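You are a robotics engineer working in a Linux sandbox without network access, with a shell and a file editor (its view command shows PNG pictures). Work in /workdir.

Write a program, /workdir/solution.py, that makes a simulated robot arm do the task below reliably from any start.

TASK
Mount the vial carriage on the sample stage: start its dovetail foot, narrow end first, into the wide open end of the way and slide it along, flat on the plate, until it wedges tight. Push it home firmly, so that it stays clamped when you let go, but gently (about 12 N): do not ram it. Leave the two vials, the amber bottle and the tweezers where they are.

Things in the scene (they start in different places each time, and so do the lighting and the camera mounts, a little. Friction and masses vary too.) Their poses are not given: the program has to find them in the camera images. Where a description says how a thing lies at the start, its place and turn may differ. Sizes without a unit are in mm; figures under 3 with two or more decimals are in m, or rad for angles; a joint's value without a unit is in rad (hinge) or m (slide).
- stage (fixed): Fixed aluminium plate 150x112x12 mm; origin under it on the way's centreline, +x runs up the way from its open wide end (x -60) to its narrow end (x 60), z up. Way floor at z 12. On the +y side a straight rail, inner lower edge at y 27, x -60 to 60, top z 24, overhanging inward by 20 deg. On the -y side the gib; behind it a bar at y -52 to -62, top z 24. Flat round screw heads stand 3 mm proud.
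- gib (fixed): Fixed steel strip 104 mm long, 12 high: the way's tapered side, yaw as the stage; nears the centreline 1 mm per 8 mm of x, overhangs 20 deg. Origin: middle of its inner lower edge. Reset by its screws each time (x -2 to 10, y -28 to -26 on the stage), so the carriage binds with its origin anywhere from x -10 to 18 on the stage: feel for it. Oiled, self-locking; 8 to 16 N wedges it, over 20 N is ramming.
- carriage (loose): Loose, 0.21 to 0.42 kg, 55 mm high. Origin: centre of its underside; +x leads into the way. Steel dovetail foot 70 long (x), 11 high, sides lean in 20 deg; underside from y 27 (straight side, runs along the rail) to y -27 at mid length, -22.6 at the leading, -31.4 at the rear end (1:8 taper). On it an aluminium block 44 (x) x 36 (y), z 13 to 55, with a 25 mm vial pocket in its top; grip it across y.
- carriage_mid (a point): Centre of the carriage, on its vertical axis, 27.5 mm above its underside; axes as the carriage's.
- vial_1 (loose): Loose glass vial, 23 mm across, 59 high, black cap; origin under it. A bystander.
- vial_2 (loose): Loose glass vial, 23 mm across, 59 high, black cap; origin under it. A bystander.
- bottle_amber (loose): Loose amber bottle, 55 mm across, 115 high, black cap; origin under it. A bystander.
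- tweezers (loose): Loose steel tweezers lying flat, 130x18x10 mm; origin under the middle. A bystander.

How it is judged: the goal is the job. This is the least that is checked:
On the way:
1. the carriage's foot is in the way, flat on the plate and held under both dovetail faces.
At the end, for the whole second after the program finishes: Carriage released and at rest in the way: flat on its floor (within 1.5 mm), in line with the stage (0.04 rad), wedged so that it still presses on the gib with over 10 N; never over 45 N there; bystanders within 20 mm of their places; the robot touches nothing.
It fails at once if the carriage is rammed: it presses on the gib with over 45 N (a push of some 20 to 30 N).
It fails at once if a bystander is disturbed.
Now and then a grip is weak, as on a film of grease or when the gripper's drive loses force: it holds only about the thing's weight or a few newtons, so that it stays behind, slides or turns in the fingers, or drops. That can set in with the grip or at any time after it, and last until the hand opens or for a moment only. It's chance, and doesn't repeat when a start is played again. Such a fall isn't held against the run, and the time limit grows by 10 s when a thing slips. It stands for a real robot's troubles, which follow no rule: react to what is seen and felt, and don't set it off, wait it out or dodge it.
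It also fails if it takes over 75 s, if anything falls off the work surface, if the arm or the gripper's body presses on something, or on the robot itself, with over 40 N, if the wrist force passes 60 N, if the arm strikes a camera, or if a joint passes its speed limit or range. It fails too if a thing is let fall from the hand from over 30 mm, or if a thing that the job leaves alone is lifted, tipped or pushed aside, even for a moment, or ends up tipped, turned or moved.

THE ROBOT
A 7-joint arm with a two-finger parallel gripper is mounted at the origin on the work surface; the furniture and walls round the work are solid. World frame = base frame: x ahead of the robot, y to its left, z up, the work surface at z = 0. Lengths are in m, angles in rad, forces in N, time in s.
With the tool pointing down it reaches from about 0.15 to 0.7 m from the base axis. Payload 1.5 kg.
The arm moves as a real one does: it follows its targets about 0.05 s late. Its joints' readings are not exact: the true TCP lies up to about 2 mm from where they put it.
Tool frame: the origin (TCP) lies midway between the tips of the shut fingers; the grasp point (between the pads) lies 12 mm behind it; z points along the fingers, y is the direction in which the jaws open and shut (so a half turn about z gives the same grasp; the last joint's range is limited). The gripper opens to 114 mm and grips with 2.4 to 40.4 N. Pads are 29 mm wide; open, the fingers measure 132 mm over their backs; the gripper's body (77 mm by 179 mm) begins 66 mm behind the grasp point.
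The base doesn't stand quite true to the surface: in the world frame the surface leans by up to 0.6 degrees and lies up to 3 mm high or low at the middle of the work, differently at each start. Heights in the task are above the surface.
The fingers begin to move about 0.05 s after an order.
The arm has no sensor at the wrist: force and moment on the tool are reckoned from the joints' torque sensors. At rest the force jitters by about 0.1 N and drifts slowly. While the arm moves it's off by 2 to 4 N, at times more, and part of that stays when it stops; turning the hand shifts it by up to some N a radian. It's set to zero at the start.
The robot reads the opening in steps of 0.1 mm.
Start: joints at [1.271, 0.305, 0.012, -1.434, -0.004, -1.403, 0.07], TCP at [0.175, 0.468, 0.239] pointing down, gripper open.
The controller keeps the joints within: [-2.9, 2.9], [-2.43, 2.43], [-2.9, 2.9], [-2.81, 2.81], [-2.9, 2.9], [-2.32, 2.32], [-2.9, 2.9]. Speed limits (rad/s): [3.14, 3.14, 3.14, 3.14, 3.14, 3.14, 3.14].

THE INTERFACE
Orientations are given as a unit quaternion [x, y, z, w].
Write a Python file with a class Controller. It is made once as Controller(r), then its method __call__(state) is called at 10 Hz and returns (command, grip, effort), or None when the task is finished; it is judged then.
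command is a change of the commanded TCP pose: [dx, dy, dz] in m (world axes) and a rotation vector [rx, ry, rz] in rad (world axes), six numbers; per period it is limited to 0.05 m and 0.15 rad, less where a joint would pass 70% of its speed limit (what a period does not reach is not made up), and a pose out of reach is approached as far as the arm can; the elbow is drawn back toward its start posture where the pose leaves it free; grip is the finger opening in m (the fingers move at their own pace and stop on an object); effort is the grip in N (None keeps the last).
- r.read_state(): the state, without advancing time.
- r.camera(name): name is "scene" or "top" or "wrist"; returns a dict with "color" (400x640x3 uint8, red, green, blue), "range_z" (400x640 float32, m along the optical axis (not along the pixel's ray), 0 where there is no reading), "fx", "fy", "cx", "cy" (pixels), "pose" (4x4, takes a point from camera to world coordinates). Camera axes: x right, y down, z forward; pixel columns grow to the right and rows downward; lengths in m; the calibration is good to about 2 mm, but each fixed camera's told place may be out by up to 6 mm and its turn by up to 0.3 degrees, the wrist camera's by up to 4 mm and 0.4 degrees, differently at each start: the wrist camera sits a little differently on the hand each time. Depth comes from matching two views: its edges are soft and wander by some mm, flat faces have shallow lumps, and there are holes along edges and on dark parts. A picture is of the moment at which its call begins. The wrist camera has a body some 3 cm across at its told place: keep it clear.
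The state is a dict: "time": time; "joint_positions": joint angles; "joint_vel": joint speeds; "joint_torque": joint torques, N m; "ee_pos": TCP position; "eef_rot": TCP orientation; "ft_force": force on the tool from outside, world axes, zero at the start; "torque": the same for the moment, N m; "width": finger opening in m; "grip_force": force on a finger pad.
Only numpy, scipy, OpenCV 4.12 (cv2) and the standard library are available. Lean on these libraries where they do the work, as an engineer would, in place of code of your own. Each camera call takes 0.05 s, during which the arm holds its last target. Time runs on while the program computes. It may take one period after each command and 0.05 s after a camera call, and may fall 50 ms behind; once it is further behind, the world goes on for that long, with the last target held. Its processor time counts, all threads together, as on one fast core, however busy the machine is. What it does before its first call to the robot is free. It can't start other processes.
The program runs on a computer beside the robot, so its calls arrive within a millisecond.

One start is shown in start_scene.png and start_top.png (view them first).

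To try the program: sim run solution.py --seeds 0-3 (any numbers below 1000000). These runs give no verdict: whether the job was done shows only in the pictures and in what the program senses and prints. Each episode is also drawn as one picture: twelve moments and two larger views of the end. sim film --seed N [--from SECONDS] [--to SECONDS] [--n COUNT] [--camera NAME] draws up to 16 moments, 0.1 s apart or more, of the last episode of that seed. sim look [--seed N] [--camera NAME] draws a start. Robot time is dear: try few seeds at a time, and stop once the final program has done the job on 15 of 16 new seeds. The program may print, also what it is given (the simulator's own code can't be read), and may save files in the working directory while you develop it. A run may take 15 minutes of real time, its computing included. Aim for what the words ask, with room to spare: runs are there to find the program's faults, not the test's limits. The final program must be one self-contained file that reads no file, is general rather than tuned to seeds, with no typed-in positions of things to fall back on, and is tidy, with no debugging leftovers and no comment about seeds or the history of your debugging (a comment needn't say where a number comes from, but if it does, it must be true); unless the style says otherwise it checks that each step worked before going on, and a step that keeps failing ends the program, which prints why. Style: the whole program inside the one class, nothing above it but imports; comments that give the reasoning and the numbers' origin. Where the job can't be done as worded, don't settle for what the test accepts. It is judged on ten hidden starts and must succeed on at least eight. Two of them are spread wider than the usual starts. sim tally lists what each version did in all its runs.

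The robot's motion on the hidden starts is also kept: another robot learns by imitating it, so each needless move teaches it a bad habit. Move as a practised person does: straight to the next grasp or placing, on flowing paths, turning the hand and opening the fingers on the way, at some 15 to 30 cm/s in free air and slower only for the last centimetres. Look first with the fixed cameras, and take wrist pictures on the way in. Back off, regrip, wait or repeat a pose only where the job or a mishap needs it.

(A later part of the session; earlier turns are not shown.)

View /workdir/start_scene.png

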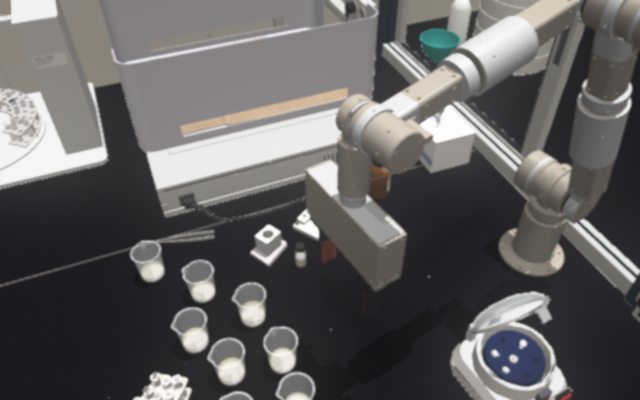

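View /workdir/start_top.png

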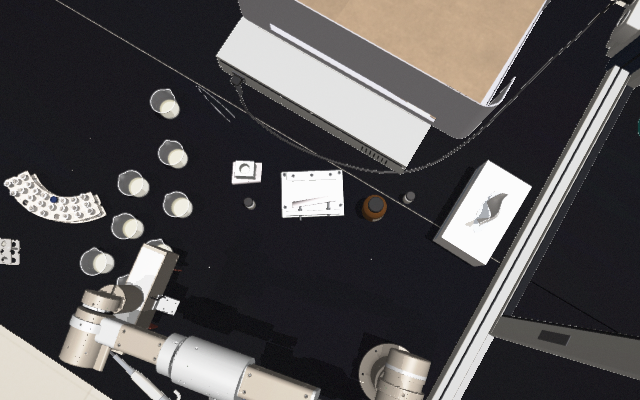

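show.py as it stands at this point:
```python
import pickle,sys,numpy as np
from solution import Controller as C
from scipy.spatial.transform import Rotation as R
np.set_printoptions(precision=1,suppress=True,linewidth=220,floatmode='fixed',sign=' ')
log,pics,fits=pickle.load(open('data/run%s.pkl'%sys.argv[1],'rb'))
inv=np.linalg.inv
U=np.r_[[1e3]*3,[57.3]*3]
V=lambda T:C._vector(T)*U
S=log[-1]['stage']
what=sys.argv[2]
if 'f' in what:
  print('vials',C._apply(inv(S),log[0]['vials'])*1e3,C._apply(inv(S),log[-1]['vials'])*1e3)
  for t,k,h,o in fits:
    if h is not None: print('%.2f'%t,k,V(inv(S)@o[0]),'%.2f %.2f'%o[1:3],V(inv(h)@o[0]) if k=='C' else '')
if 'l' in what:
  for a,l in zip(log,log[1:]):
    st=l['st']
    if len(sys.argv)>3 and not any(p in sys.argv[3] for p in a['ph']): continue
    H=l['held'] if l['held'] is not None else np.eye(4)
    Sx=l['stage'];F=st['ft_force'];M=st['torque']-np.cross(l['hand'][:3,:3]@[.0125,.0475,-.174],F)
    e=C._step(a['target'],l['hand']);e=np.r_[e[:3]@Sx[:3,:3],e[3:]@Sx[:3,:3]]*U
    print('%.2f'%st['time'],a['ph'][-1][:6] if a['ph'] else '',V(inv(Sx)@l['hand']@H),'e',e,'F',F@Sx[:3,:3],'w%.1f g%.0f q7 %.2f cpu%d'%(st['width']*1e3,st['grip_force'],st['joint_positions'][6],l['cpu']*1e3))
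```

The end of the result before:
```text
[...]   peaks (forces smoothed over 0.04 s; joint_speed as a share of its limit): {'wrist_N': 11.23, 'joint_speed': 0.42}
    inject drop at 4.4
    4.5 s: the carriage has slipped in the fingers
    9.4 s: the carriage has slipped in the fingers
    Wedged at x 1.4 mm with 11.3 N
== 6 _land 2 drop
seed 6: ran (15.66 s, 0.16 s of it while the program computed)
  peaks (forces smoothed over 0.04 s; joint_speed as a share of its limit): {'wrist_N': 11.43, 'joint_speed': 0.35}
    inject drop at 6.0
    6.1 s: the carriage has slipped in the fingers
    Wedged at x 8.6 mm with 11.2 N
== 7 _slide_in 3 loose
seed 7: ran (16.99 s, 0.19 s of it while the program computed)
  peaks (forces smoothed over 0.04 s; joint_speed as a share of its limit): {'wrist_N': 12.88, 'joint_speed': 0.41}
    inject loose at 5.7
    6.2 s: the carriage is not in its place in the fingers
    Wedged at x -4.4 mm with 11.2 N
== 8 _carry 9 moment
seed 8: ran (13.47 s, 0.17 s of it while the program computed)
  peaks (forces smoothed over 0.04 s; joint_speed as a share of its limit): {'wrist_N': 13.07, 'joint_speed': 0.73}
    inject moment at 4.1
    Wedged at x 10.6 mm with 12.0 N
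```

```bash
cd /workdir; cat > spd.py <<'E'
import pickle,sys,numpy as np
np.set_printoptions(precision=2,suppress=True,linewidth=200)
for s in sys.argv[1:]:
    log=pickle.load(open('data/run%s.pkl'%s,'rb'))[0]
    v=np.array([l['st']['joint_vel'] for l in log]);i=np.abs(v).max(1).argmax()
    q=np.array([l['st']['joint_positions'] for l in log])
    print(s,log[i]['st']['time'],log[i-1]['ph'],v[i],q[i],'max|q|',np.abs(q).max(0))
E
python3 spd.py 4 5 6 7 8 0 28;  python3 show.py 8 l _pick_carry| cut -c1-150 | head -32; python3 show.py 5 l | awk '$1>4 && $1<13.5' | cut -c1-150;  python3 show.py 7 f | awk '$1>5.5 && $1<9' | cut -c1-150 | head -30
```

```text
4 1.1333 ['_pick'] [-0.5   0.31  0.49 -0.02 -0.35  0.33 -1.72] [ 0.99  0.41  0.04 -1.5  -0.02 -1.23 -0.71] max|q| [1.27 0.64 0.12 1.73 0.08 1.4  1.23]
5 7.075 ['_carry'] [ 0.25 -0.01 -0.26 -0.09  0.14  0.01  1.18] [ 0.83  0.56 -0.16 -1.58  0.12 -1.    1.8 ] max|q| [1.27 0.67 0.25 1.83 0.17 1.4  2.48]
6 4.5083 ['_carry'] [ 0.05  0.02 -0.23 -0.03  0.14  0.01  1.07] [ 0.89  0.51 -0.29 -1.69  0.18 -0.98  1.31] max|q| [1.27 0.6  0.39 1.89 0.25 1.4  2.25]
7 1.1917 ['_pick'] [-0.49  0.34 -0.02  0.13 -0.    0.16 -0.88] [ 1.01  0.46 -0.04 -1.45  0.01 -1.23 -0.25] max|q| [1.27 0.68 0.04 1.8  0.16 1.4  0.85]
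8 1.225 ['_pick'] [-0.21  0.35 -0.06  0.06  0.13  0.33 -2.3 ] [ 0.96  0.4   0.01 -1.51 -0.01 -1.24 -0.68] max|q| [1.27 0.67 0.08 1.89 0.06 1.4  1.25]
0 5.6 ['_carry'] [ 0.07 -0.   -0.17 -0.02  0.17 -0.18  1.23] [ 0.79  0.67 -0.24 -1.38  0.12 -1.18  1.  ] max|q| [1.27 0.75 0.34 2.   0.34 1.4  2.44]
28 5.1583 ['_carry'] [ 0.13  0.09 -0.13  0.11  0.25 -0.2   1.31] [ 0.94  0.59 -0.27 -1.56  0.16 -1.13  1.4 ] max|q| [1.27 0.6  0.31 2.06 0.35 1.4  2.61]
0.38 _pick [-318.5 -175.1  231.7    0.2    0.0  149.4] e [-1.4 -2.0  1.4 -0.0  0.0 -0.4] F [-0.1  0.9 -1.1] w111.8 g0 q7 0.06 cpu0
0.47 _pick [-316.4 -169.2  230.4    0.2   -0.2  150.4] e [-4.1 -4.0  4.4  0.1  0.3 -0.8] F [-1.4  1.1 -1.1] w102.0 g0 q7 0.03 cpu0
0.57 _pick [-309.7 -158.7  226.0    0.1   -0.3  152.3] e [-4.9 -5.9  6.8  0.2  0.4 -1.2] F [-1.9 -0.4 -1.3] w90.9 g0 q7 -0.02 cpu0
0.68 _pick [-300.9 -144.2  218.1    0.1   -0.3  154.9] e [-5.7 -7.3  7.7  0.2  0.4 -1.5] F [-1.2 -0.3 -2.9] w79.6 g0 q7 -0.10 cpu0
0.78 _pick [-290.3 -126.6  208.0   -0.0   -0.3  158.1] e [-6.5 -8.5  8.0  0.1  0.4 -1.8] F [-1.3  0.2  0.2] w68.3 g0 q7 -0.20 cpu0
0.88 _pick [-278.2 -106.3  196.5   -0.1   -0.3  161.8] e [-7.1 -9.3  8.1  0.1  0.3 -2.0] F [-1.2  0.9 -1.7] w57.0 g0 q7 -0.31 cpu1
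0.97 _pick [-264.8  -84.5  184.1   -0.2   -0.2  165.8] e [-7.3 -9.9  8.0  0.1  0.3 -2.1] F [-1.1  1.6  0.3] w52.6 g0 q7 -0.43 cpu0
1.07 _pick [-249.1  -62.0  171.0   -0.3   -0.2  170.1] e [-6.8 -9.4  7.9  0.1  0.3 -2.2] F [-0.1  0.4 -0.5] w52.1 g0 q7 -0.55 cpu31
1.23 _pick [-231.1  -39.6  157.5   -0.1    0.4  174.2] e [ -2.5 -10.6   7.3  -0.0  -0.2  -2.3] F [ 1.2  2.0  0.2] w52.0 g0 q7 -0.68 cpu0
1.32 _pick [-220.4  -18.1  143.2    0.0    0.3  178.8] e [ -5.2 -11.8   5.2  -0.1   0.0  -1.9] F [-0.1  1.2 -0.2] w52.0 g0 q7 -0.80 cpu0
1.43 _pick [-204.1    6.3  131.1    0.0    0.4 -177.6] e [-1.4 -8.3  4.6  0.0 -0.1 -2.0] F [ 0.5  3.8 -0.8] w52.0 g0 q7 -0.91 cpu0
1.52 _pick [-193.5   25.2  120.4    0.1    0.3 -174.0] e [-1.9 -8.1  4.0 -0.1  0.0 -1.8] F [-0.7  1.4 -0.8] w52.0 g0 q7 -1.01 cpu0
1.62 _pick [-183.7   41.9  111.2    0.1    0.3 -170.9] e [-1.3 -6.8  3.4 -0.1  0.0 -1.6] F [-2.2  2.8 -1.3] w52.0 g0 q7 -1.09 cpu0
1.73 _pick [-175.6   54.5  103.7   -0.0    0.3 -168.7] e [-0.7 -5.0  4.0 -0.0  0.1 -1.2] F [ 0.9  1.5  1.1] w52.0 g0 q7 -1.15 cpu34
1.88 _pick [-170.7   62.8   95.0    0.0    0.4 -167.3] e [ 0.0 -3.8  5.7 -0.2  0.0 -1.2] F [-1.0  2.8  0.2] w52.0 g0 q7 -1.19 cpu1
1.98 _pick [-172.2   69.3   86.4   -0.6    0.4 -166.1] e [-2.4  0.6  7.1  0.2  0.2 -0.4] F [ 0.2  3.3 -0.1] w52.0 g0 q7 -1.21 cpu0
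2.08 _pick [-171.7   71.2   76.4   -0.7    0.4 -165.9] e [-1.9  2.4  7.5  0.3  0.3 -0.3] F [ 0.7  2.4  0.0] w52.0 g0 q7 -1.21 cpu0
2.17 _pick [-171.5   71.4   64.9   -0.8    0.4 -165.8] e [-1.7  2.4  7.2  0.3  0.3 -0.2] F [ 0.1  3.0 -0.1] w52.0 g0 q7 -1.21 cpu0
2.27 _pick [-170.9   70.3   53.0   -0.6    0.5 -165.7] e [-1.0  1.2  6.4  0.2  0.1 -0.1] F [-0.6  3.7 -1.9] w52.0 g0 q7 -1.21 cpu0
2.38 _pick [-170.4   69.5   42.1   -0.5    0.6 -165.6] e [-0.5  0.3  5.4  0.0  0.0 -0.0] F [ 0.5  2.2 -0.1] w52.0 g0 q7 -1.21 cpu0
2.48 _pick [-170.4   69.2   33.0   -0.5    0.7 -165.6] e [-0.5 -0.1  4.3  0.0 -0.0  0.0] F [ 0.1  2.3  0.1] w52.0 g0 q7 -1.21 cpu0
2.58 _pick [-170.4   69.2   26.4   -0.5    0.7 -165.6] e [-0.5 -0.1  2.9  0.0 -0.0  0.1] F [-0.1  1.7  0.2] w52.0 g0 q7 -1.21 cpu0
2.67 _pick [-170.4   69.2   23.2   -0.5    0.7 -165.5] e [-0.5 -0.2  1.1  0.0 -0.1  0.1] F [ 1.7  1.6 -0.3] w52.0 g0 q7 -1.21 cpu0
2.77 _pick [-170.4   69.5   22.9   -0.6    0.8 -165.5] e [-0.4  0.1  0.8  0.1 -0.1  0.1] F [ 1.3  2.3  0.5] w49.6 g0 q7 -1.21 cpu0
2.88 _pick [-170.3   69.5   22.9   -0.6    0.7 -165.5] e [-0.4  0.1  0.8  0.1 -0.1  0.1] F [ 1.0  2.3 -0.1] w39.8 g0 q7 -1.21 cpu0
2.98 _pick [-170.0   69.3   -0.7    0.1   -0.5   14.1] e [-0.4  0.1  0.8  0.1 -0.0  0.1] F [ 1.1  2.6 -0.4] w35.9 g35 q7 -1.21 cpu26
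3.12 _carry [-170.0   69.3   -0.7    0.1   -0.5   14.1] e [-0.4  0.1 -2.7  0.1 -0.0  0.1] F [ 1.0  2.8 -0.0] w35.9 g35 q7 -1.21 cpu0
3.23 _carry [-168.2   65.8    1.5   -0.5   -0.6   14.1] e [ 1.3 -3.1 -9.9 -0.5 -0.3  0.1] F [ 1.0  3.2 -5.5] w35.9 g35 q7 -1.22 cpu26
3.38 _carry [-168.8   65.8   17.7   -2.6   -0.6   14.1] e [-0.4 -4.2 -8.5  1.6  0.3  0.1] F [-0.7  0.0 -3.8] w35.9 g35 q7 -1.23 cpu0
3.48 _carry [-167.4   73.0   36.0   -5.0   -0.4   14.0] e [ 0.3  2.8 -6.0  1.9  0.5 -0.0] F [ 0.3  4.2 -3.8] w35.9 g35 q7 -1.24 cpu0
3.58 _carry [-163.3   73.9   51.9   -7.2   -0.6   14.1] e [ 3.2  4.4 -4.9  1.4  0.2 -0.0] F [ 1.5  2.6 -4.0] w35.9 g35 q7 -1.25 cpu22
3.73 _carry [-162.2   70.1   60.2   -6.7   -0.3   13.6] e [-2.1  8.1 -6.8 -1.1 -0.2  0.6] F [-0.3  4.4 -4.9] w35.9 g35 q7 -1.24 cpu0
4.03 _carry [-131.3   25.5   38.0    0.2    0.3   71.8] e [-2.8  3.2  2.3  0.2  0.2  2.6] F [ 1.9  3.6 -2.4] w35.9 g35 q7 1.04 cpu0
4.12 _carry [-129.9   22.8   38.1    0.2    0.4   66.5] e [-3.1  3.3  2.1  0.2  0.3  3.0] F [ 1.9  3.0 -3.2] w35.9 g35 q7 1.13 cpu25
4.28 _carry [-126.9   19.1   37.5   -0.0    0.4   59.9] e [-2.1  2.2  1.5 -0.0  0.1  2.9] F [ 2.0  1.6 -2.3] w35.9 g35 q7 1.23 cpu0
4.38 _carry [-125.5   17.3   37.3    0.2    0.3   53.3] e [-2.7  3.3  1.4  0.2  0.2  3.4] F [ 2.9  4.3 -2.0] w35.9 g35 q7 1.34 cpu0
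4.47 _carry [-122.6   13.0   24.9   -0.1    0.5   46.2] e [-2.2  2.3  1.7  0.0  0.1  3.7] F [ 1.9  3.9  0.2] w37.2 g0 q7 1.45 cpu9
4.62 _relax [-121.7   12.0   25.6   -0.1    0.5   43.4] e [-0.1  0.2  1.6  0.1  0.0 -0.9] F [ 1.6  4.3  1.0] w37.9 g0 q7 1.50 cpu0
4.72 _relax [-122.0   13.2   57.0   -0.3    0.1   45.5] e [ 0.8  0.1  0.7  0.1 -0.0 -0.9] F [ 3.2  3.4 -0.0] w38.0 g0 q7 1.47 cpu15
4.88 _open [-122.8   13.7   56.7   -0.3    0.1   46.6] e [-0.0  0.5  0.5  0.1  0.0  0.2] F [ 2.5  2.8 -0.2] w40.5 g0 q7 1.46 cpu0
4.97 _open [-122.4   13.0   56.6   -0.3    0.3   46.6] e [-0.1 -0.1  0.1  0.0 -0.0  0.2] F [ 1.7  2.1  0.2] w49.4 g0 q7 1.47 cpu43
5.12 _pick [-122.0   12.9   55.5   -0.3    0.3   46.5] e [-0.0 -0.4  0.7  0.0 -0.0  0.0] F [ 1.2  3.2  0.3] w51.9 g0 q7 1.47 cpu0
5.22 _pick [-121.4   13.4   53.3   -0.2    0.4   46.6] e [-0.5 -0.5  2.8  0.1  0.0 -0.1] F [ 2.1  2.8  2.1] w52.0 g0 q7 1.47 cpu0
5.33 _pick [-120.3   14.5   49.9   -0.1    0.5   46.7] e [-0.8 -0.2  5.4  0.2  0.1 -0.2] F [ 2.2  4.1  0.2] w52.0 g0 q7 1.47 cpu0
5.42 _pick [-118.6   15.4   42.9   -0.2    0.6   47.0] e [-0.7 -0.2  5.2  0.2  0.1 -0.2] F [ 2.3  2.5 -0.6] w52.0 g0 q7 1.46 cpu0
5.53 _pick [-116.7   16.1   34.9   -0.4    0.8   47.2] e [-0.3 -0.5  3.7  0.1 -0.0 -0.2] F [ 2.1  2.7  0.7] w52.0 g0 q7 1.45 cpu0
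5.62 _pick [-115.0   16.7   27.9   -0.5    0.9   47.5] e [ 0.1 -0.6  2.0  0.0 -0.1 -0.2] F [ 2.9  2.1 -0.5] w52.0 g0 q7 1.45 cpu0
5.72 _pick [-114.0   17.5   23.1   -0.5    0.9   47.6] e [ 0.3 -0.3  0.5 -0.0 -0.1 -0.1] F [ 1.9  4.0  1.4] w52.0 g0 q7 1.44 cpu0
5.83 _pick [-113.7   17.9   21.3   -0.5    1.0   47.7] e [ 0.6  0.1 -0.9 -0.0 -0.1 -0.0] F [ 3.1  2.4  0.8] w52.0 g0 q7 1.44 cpu0
5.92 _pick [-114.0   18.1   20.7   -0.5    1.0   47.8] e [ 0.2  0.2 -1.5 -0.0 -0.1  0.0] F [ 2.0  2.8  0.4] w49.6 g0 q7 1.44 cpu0
6.03 _pick [-114.3   17.3   20.1   -0.6    1.0   47.8] e [ 0.0 -0.5 -2.1 -0.1 -0.1  0.0] F [ 0.6  2.8  0.6] w39.8 g0 q7 1.45 cpu0
6.12 _pick [-114.4   17.5    0.3   -0.3    0.9   47.9] e [-0.2 -0.3 -2.3 -0.1 -0.1  0.1] F [ 2.3  4.0  3.1] w35.9 g35 q7 1.45 cpu25
6.28 _carry [-114.3   17.0    0.6   -0.4    0.9   47.9] e [-0.1 -0.8 -5.0 -0.2 -0.1  0.1] F [ 1.4  4.4 -3.9] w35.9 g35 q7 1.45 cpu0
6.38 _carry [-113.7   14.4    4.8   -0.6    1.1   47.9] e [ 0.2 -3.2 -8.0 -0.4 -0.2  0.1] F [ 0.2  3.2 -3.0] w35.9 g35 q7 1.46 cpu32
6.53 _carry [-110.1   14.0   14.7   -1.0    0.9   47.7] e [ 3.8 -3.6 -7.3 -0.5 -0.6 -0.1] F [ 2.1  2.9 -4.4] w35.9 g35 q7 1.46 cpu0
6.62 _carry [-109.3   17.1   25.2   -0.7    0.8   47.0] e [ 4.7 -0.2 -5.1 -0.3 -0.4  0.1] F [ 2.8  3.3 -3.0] w35.9 g35 q7 1.47 cpu0
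6.72 _carry [-111.7   20.9   34.3    0.2    0.7   44.6] e [ 2.2  4.8 -1.3  0.3  0.1  1.2] F [ 3.4  3.6 -1.0] w35.9 g35 q7 1.51 cpu24
6.88 _carry [-113.2   15.3   37.4   -0.1    0.8   39.9] e [-0.0  2.2  1.3 -0.1  0.0  1.9] F [ 2.0  3.8 -3.6] w35.9 g35 q7 1.60 cpu0
6.97 _carry [-115.4   14.5   38.2    0.4    0.7   34.6] e [-3.1  4.7  2.2  0.4  0.4  3.1] F [ 2.3  2.7 -3.5] w35.9 g35 q7 1.69 cpu0
7.08 _carry [-114.0    8.7   37.8    0.3    0.5   27.6] e [-2.5  3.1  1.8  0.1  0.2  3.5] F [ 2.9  2.9 -2.2] w35.9 g35 q7 1.80 cpu23
7.22 _carry [-113.2    5.1   37.5    0.3    0.4   20.3] e [-2.8  3.2  1.5  0.2  0.2  3.5] F [ 2.1  3.8 -2.1] w35.9 g35 q7 1.92 cpu0
7.33 _carry [-110.7    1.5   37.3    0.1    0.2   13.1] e [-1.3  3.1  1.3  0.1  0.1  3.1] F [ 3.1  2.8 -2.1] w35.9 g35 q7 2.04 cpu0
7.42 _carry [-109.0   -3.8   36.7   -0.2   -0.1    7.2] e [-0.2  1.0  0.9 -0.2 -0.1  2.5] F [ 3.4  2.6 -1.5] w35.9 g35 q7 2.14 cpu23
7.58 _carry [-110.2   -6.0   36.5   -0.0    0.0    3.2] e [-1.9  0.5  0.6 -0.0  0.1  2.1] F [ 3.4  3.1 -2.7] w35.9 g35 q7 2.21 cpu0
7.67 _carry [-109.8   -6.5   36.5    0.2    0.1    0.8] e [-1.8  0.4  0.6  0.1  0.1  0.8] F [ 3.6  2.2 -2.5] w35.9 g35 q7 2.25 cpu25
7.83 _land [-107.6   -7.6   35.5    0.1   -0.0    0.1] e [-0.5 -0.6  1.0 -0.0 -0.0  0.1] F [ 2.8  2.2 -3.9] w35.9 g35 q7 2.26 cpu0
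7.92 _land [-105.7   -7.8   33.2    0.1   -0.1    0.1] e [ 0.0 -0.9  1.0 -0.0 -0.1  0.1] F [ 3.1  1.2 -1.8] w35.9 g35 q7 2.26 cpu0
8.03 _land [-104.3   -7.8   30.5    0.2   -0.1    0.1] e [-0.3 -0.9  0.8 -0.0 -0.1  0.2] F [ 2.3  2.8 -1.5] w35.9 g35 q7 2.27 cpu35
8.18 _land [-103.2   -7.0   27.9    0.3    0.0    0.1] e [-0.7 -0.1  0.8  0.1  0.0  0.2] F [ 3.1  2.1 -0.8] w35.9 g35 q7 2.27 cpu0
8.28 _land [-102.6   -6.2   25.2    0.4    0.2    0.1] e [-1.7  0.6  0.8  0.2  0.2  0.2] F [ 2.8  2.3 -2.4] w35.9 g35 q7 2.27 cpu0
8.38 _land [-100.1   -7.0   22.9    0.2    0.0    0.1] e [-0.1 -0.3  1.1  0.0  0.0  0.1] F [ 4.6  3.9 -3.0] w35.9 g35 q7 2.27 cpu0
8.47 _land [-99.1  -7.9  21.0  -0.0  -0.0   0.1] e [ 1.0 -1.4  1.9 -0.1 -0.1  0.1] F [ 2.5  2.8 -2.5] w35.9 g35 q7 2.27 cpu26
8.62 _land [-101.1   -5.7   19.9    0.3    0.3    0.1] e [-0.9  0.4  3.1  0.2  0.3  0.1] F [ 3.3  2.0 -1.5] w35.9 g35 q7 2.27 cpu0
8.72 _land [-100.8   -5.8   17.4    0.2    0.2    0.1] e [-0.6  0.2  2.4  0.1  0.2  0.1] F [ 3.1  2.2 -1.9] w35.9 g35 q7 2.27 cpu0
8.82 _land [-99.9  -6.4  14.7   0.1   0.0   0.0] e [ 0.2 -0.5  1.1 -0.0  0.0  0.1] F [ 3.2  1.8 -1.2] w35.9 g35 q7 2.28 cpu0
8.93 _land [-99.4  -6.9  12.9  -0.0   0.1   0.1] e [ 0.7 -1.0  0.0 -0.1 -0.1  0.1] F [ 3.8  2.2 -2.5] w35.9 g35 q7 2.28 cpu25
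9.07 _land [-99.6  -6.3  12.2   0.0   0.0   0.0] e [ 0.5 -0.5 -0.4 -0.1 -0.1  0.0] F [ 3.1  1.8  0.9] w35.9 g35 q7 2.29 cpu0
9.18 _slide [-100.0   -5.9   11.9    0.0    0.1    0.0] e [-0.9 -0.3 -0.1  0.0  0.1  0.0] F [ 2.0  2.0  2.5] w35.9 g35 q7 2.29 cpu0
9.28 _slide [-99.6  -4.6  10.8   0.2   0.2   0.1] e [-3.4  0.8 -1.2  0.2  0.2  0.1] F [ 2.0  1.9  3.7] w35.9 g35 q7 2.29 cpu0
9.38 _slide [-92.0  -4.5  10.2   0.1  -6.6   0.1] e [-3.8  0.6 -2.4  0.1  0.0  0.3] F [ 2.1  0.5  2.8] w35.9 g35 q7 2.28 cpu9
9.53 _relax [-88.7  -4.2  10.2   0.1  -6.8   0.2] e [ 1.4  0.6 -1.2  0.0 -0.1  0.2] F [ 3.3  3.0  2.5] w35.9 g35 q7 2.28 cpu0
9.62 _relax [-93.2  -4.3  28.7  -0.2  -0.1   0.4] e [ 2.6  0.2 -0.4 -0.0 -0.2  0.1] F [ 2.8  3.4  2.5] w35.9 g35 q7 2.28 cpu35
9.78 _open [-94.4  -4.9  28.1  -0.3  -0.0   0.3] e [ 1.4 -0.3 -1.0 -0.1 -0.1 -0.0] F [ 2.9  3.0  0.4] w38.4 g0 q7 2.29 cpu0
9.88 _open [-94.9  -5.8  28.1  -0.3  -0.1   0.4] e [ 0.7 -1.2 -1.2 -0.2 -0.1  0.1] F [ 3.2  2.4  0.1] w47.9 g0 q7 2.29 cpu38
10.03 _pick [-93.6  -5.1  28.3  -0.2  -0.6   0.2] e [ 2.2 -0.5 -1.0 -0.1  0.3 -0.1] F [ 3.3  3.4  0.0] w51.8 g0 q7 2.30 cpu0
10.12 _pick [-91.0  -4.4  28.7  -0.3  -2.5  -0.3] e [ 5.3  0.2 -0.7 -0.3  0.8 -0.4] F [ 4.4  2.9 -0.4] w52.0 g0 q7 2.33 cpu0
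10.22 _pick [-95.7  -3.8  28.5   0.1  -4.9  -0.4] e [ 1.4  0.8 -0.8 -0.1  1.6 -0.3] F [ 2.0  3.6 -0.8] w52.0 g0 q7 2.38 cpu0
10.32 _pick [-97.9  -4.8  28.5   0.2  -8.0  -0.4] e [-0.1 -0.2 -0.8 -0.1  1.7 -0.2] F [ 2.9  2.9  0.0] w52.0 g0 q7 2.42 cpu0
10.43 _pick [-101.1   -7.0   28.3    0.2  -10.7   -0.2] e [-2.7 -2.4 -1.2 -0.2  1.4  0.1] F [-0.1  0.0 -0.5] w52.0 g0 q7 2.46 cpu0
10.53 _pick [-100.9   -6.6   28.3    0.3  -12.5   -0.2] e [-2.2 -1.9 -1.1 -0.1  0.6  0.2] F [ 2.6  1.1 -0.7] w52.0 g0 q7 2.47 cpu0
10.62 _pick [-99.4  -5.1  29.0   0.4 -13.1  -0.3] e [-0.8 -0.5 -0.5  0.0  0.0  0.1] F [ 2.8  2.0  0.4] w49.6 g0 q7 2.48 cpu0
10.72 _pick [-98.5  -4.3  29.1   0.5 -13.2  -0.3] e [ 0.1  0.3 -0.3  0.1 -0.1  0.1] F [ 3.4  3.3  0.9] w39.8 g0 q7 2.48 cpu0
10.82 _pick [-94.0  -4.4   7.9   0.3 -12.5  -0.4] e [ 0.1  0.3 -0.4  0.1 -0.1  0.1] F [ 2.1  2.1  4.0] w35.9 g35 q7 2.48 cpu10
10.97 _slide [-94.2  -4.3   7.9   0.3 -12.3  -0.5] e [-0.3  0.5 -0.7 -0.0 -0.5  0.1] F [ 2.1  1.8  3.7] w35.9 g35 q7 2.48 cpu0
11.07 _slide [-96.6  -3.5   7.6   0.3 -11.0  -0.4] e [-2.7  1.3 -1.2  0.2 -0.6  0.1] F [ 1.4  3.3  1.9] w35.9 g35 q7 2.48 cpu30
11.22 _slide [-96.3  -4.4   8.3   0.1  -9.2   0.3] e [-2.4  0.5 -1.1 -0.0 -0.8  0.7] F [ 1.1  3.1  1.8] w35.9 g35 q7 2.45 cpu0
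11.32 _slide [-95.8  -4.8   9.2   0.0  -7.1   0.2] e [-2.0  0.3 -0.9  0.0 -0.9  0.5] F [ 2.1  3.8 -0.4] w35.9 g35 q7 2.43 cpu0
11.43 _slide [-94.8  -5.0  10.0   0.0  -5.0   0.2] e [-1.1  0.1 -0.8 -0.0 -1.0  0.4] F [ 1.0  2.4  0.4] w35.9 g35 q7 2.40 cpu29
11.57 _slide [-91.5  -4.4  10.8  -0.0  -3.1  -0.6] e [ 2.2  0.9 -0.6 -0.0 -1.1 -0.6] F [ 2.2  2.0  0.4] w35.9 g35 q7 2.39 cpu0
11.68 _slide [-92.2  -4.4  11.4  -0.0  -1.3  -0.5] e [ 1.7  0.9 -0.6 -0.0 -0.7 -0.5] F [ 3.3  2.6 -1.2] w35.9 g35 q7 2.37 cpu0
11.78 _slide [-92.2  -5.2  11.7  -0.1  -0.5  -0.3] e [ 1.8  0.2 -0.5 -0.1 -0.4 -0.3] F [ 4.2  0.7 -3.1] w35.9 g35 q7 2.35 cpu0
11.88 _slide [-93.1  -5.8  11.8  -0.1  -0.1  -0.1] e [-0.2 -0.6 -0.2 -0.1 -0.1 -0.1] F [ 3.8  1.8 -2.4] w35.9 g35 q7 2.35 cpu0
11.97 _slide [-93.0  -6.9  11.9  -0.0   0.0   0.2] e [-3.1 -1.9 -0.1 -0.0  0.0  0.2] F [ 2.3  2.3 -0.3] w35.9 g35 q7 2.34 cpu0
12.07 _slide [-90.0  -7.3  12.0  -0.0   0.1   0.4] e [-4.8 -2.6 -0.0 -0.0  0.1  0.4] F [ 2.2  2.1 -3.0] w35.9 g35 q7 2.34 cpu11
12.22 _slide [-81.4  -6.2  11.8  -0.2  -0.1   0.0] e [-2.5 -1.8  0.5 -0.2 -0.1  0.0] F [ 1.3  3.0 -0.4] w35.9 g35 q7 2.33 cpu0
12.32 _slide [-78.4  -4.6  11.8   0.2   0.2   0.3] e [-6.4 -0.8  1.0  0.2  0.2  0.3] F [ 2.7  2.6 -1.6] w35.9 g35 q7 2.32 cpu0
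12.43 _slide [-70.7  -4.3  11.8   0.1   0.2   0.3] e [-6.5 -1.0  1.5  0.1  0.2  0.3] F [ 2.5  2.9  0.7] w35.9 g35 q7 2.31 cpu0
12.53 _slide [-62.3  -3.1  11.7   0.2   0.2   0.1] e [-6.2 -0.3  1.9  0.2  0.2  0.1] F [ 3.1  0.6  3.2] w35.9 g35 q7 2.30 cpu10
12.68 _slide [-54.2  -1.5  11.7   0.3   0.2   0.1] e [-6.1  0.7  2.1  0.3  0.2  0.1] F [ 2.4  3.6  4.4] w35.9 g35 q7 2.28 cpu0
12.78 _slide [-46.0  -1.6  11.7   0.2   0.2   0.1] e [-5.8  0.2  2.1  0.2  0.2  0.1] F [ 1.3  1.6  8.1] w35.9 g35 q7 2.27 cpu0
12.88 _slide [-38.4  -1.0  11.7   0.2   0.2   0.0] e [-5.3  0.4  1.9  0.2  0.2  0.0] F [-0.1  2.6  5.7] w35.9 g35 q7 2.26 cpu0
12.97 _slide [-31.6  -0.6  11.7   0.2   0.2   0.0] e [-4.6  0.3  1.9  0.2  0.2  0.0] F [ 1.0  2.7  6.0] w35.9 g35 q7 2.25 cpu10
13.12 _slide [-26.8  -0.2  11.7   0.2   0.3   0.0] e [-4.5  0.4  1.9  0.2  0.3  0.0] F [ 1.0  1.8  4.0] w35.9 g35 q7 2.24 cpu0
13.22 _slide [-22.1  -0.1  11.6   0.2   0.2  -0.1] e [-2.9  0.4  2.0  0.2  0.2 -0.1] F [ 1.6  2.6  6.4] w35.9 g35 q7 2.23 cpu0
13.32 _slide [-18.2  -0.5  32.3   0.2  -0.8   0.4] e [-0.2 -0.1  1.1  0.1 -0.0  0.3] F [ 3.3  4.0 -0.4] w38.4 g0 q7 2.22 cpu0
13.43 _open [-14.1  -1.5  31.6  -0.1  -1.1   0.3] e [ 3.8 -1.1  0.3 -0.3 -0.3  0.1] F [ 4.4  1.9 -0.8] w47.9 g0 q7 2.22 cpu0
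5.74 C [-95.3  -5.3  11.7  -0.4  -0.8  -0.1] 0.76 0.94 [   1.4    0.2  -21.8   -0.3    0.0 -179.8]
6.19 C [-67.9  -5.4  10.6  -0.5  -2.5  -0.1] 0.26 0.37 [   3.5    1.6  -23.0   -0.3   -1.6 -179.5]
6.19 C [-77.4  -4.2   2.6  -0.1  -3.1  -0.5] 0.29 0.00 [  13.2    0.5  -30.7    0.0   -2.1 -179.9]
6.44 C [-62.7  -3.8  -4.1  -0.5  -2.9  -0.7] 0.16 0.14 [   3.4    0.4  -38.4   -0.3   -1.8 -179.7]
6.44 C [-74.6  -4.3   2.1   0.1  -7.7  -0.6] 0.36 0.00 [  15.2    1.0  -32.0    0.3   -6.6 -179.7]
6.69 S [ 0.2 -0.1  0.0 -0.3 -0.6 -0.2] 0.94 0.87 
6.69 C [-70.5  -4.0  -7.2  -1.6  -3.3   0.8] 0.31 0.13 [   6.9    0.8  -41.3   -1.5   -2.5 -178.4]
7.54 C [-95.2  -7.5  -6.4  -5.3   8.5 -44.2] 0.28 0.28 [  29.7    3.6 -140.8   -5.8    9.3  136.2]
7.54 C [-90.0  -5.1   7.9  -0.1 -14.7   1.0] 0.91 0.95 [  24.2    1.2 -126.5    0.1  -13.8 -178.5]
7.54 C [-94.7  -6.4   4.1  -2.6  -3.4  38.8] 0.14 0.26 [  29.0    2.5 -130.3   -1.9   -2.8 -140.8]
7.54 C [-97.7 -12.4  -3.1 -11.5   7.3 -17.3] 0.32 0.26 [  32.1    8.5 -137.4  -11.6    8.2  163.2]
7.54 C [-107.4   -5.9    1.6   -0.4    7.2    3.8] 0.65 0.19 [  41.7    2.1 -132.5   -0.2    8.1 -175.7]
7.54 C [-94.2  -2.0  -2.8   6.7   2.8  10.4] 0.45 0.32 [  28.7   -1.9 -137.2    7.0    3.6 -169.1]
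7.54 C [-81.0  -4.0  10.0   9.8 -14.3 -38.3] 0.25 0.15 [  15.2    0.0 -124.6    9.3  -13.5  142.3]
7.54 C [-90.0  -5.1   7.9  -0.1 -14.8   1.0] 0.90 0.94 [  24.2    1.2 -126.5    0.0  -13.9 -178.5]
7.54 C [-83.4  -7.9   9.5  -7.8 -12.8  33.7] 0.27 0.29 [  17.6    3.9 -125.1   -7.1  -12.2 -145.9]
7.54 C [-87.0 -14.4   6.1  -9.0 -16.0 -21.6] 0.32 0.19 [  21.2   10.4 -128.4   -9.2  -15.1  159.0]
7.54 C [-90.0  -5.1   7.8  -1.1 -14.4   1.3] 0.88 0.80 [  24.3    1.2 -126.7   -0.9  -13.6 -178.3]
7.54 C [-88.1 -17.9   5.9 -13.9   0.7  51.0] 0.21 0.18 [  22.2   14.0 -128.6  -13.1    1.1 -128.5]
7.54 C [-88.2   7.7   5.9  14.0  -1.2 -41.6] 0.22 0.20 [  22.6  -11.6 -128.6   13.5   -0.5  138.9]
7.54 C [-90.0  -5.2   7.8   1.0 -14.5   0.9] 0.87 0.79 [  24.2    1.3 -126.7    1.2  -13.6 -178.7]
7.54 C [-88.0   4.5   7.3   8.4 -16.1  23.1] 0.32 0.18 [  22.3   -8.4 -127.2    8.9  -15.3 -156.5]
7.94 S [-0.4 -0.2  0.7 -0.2 -0.3 -0.2] 0.92 0.79 
7.94 C [-90.1  -4.9   7.9  -0.1 -14.3   1.3] 0.94 0.90 [  18.3    5.5 -116.2   -0.2   -8.2 -178.3]
7.94 C [ -90.2   -4.8    7.8    0.2   14.2 -178.5] 0.78 0.86 [  18.4    5.4 -116.2    0.3    8.1    1.9]
8.09 S [-0.2 -0.1  0.9 -0.1 -0.1 -0.1] 0.94 0.81 
8.09 C [-90.1  -4.9   7.9  -0.1 -14.4   1.2] 0.97 0.89 [  12.2    1.0 -106.8    0.0   -4.6 -179.5]
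8.09 C [ -90.1   -5.2    8.0    0.4   14.5 -178.4] 0.82 0.90 [  12.2    1.3 -106.8    0.2    4.7    0.9]
```

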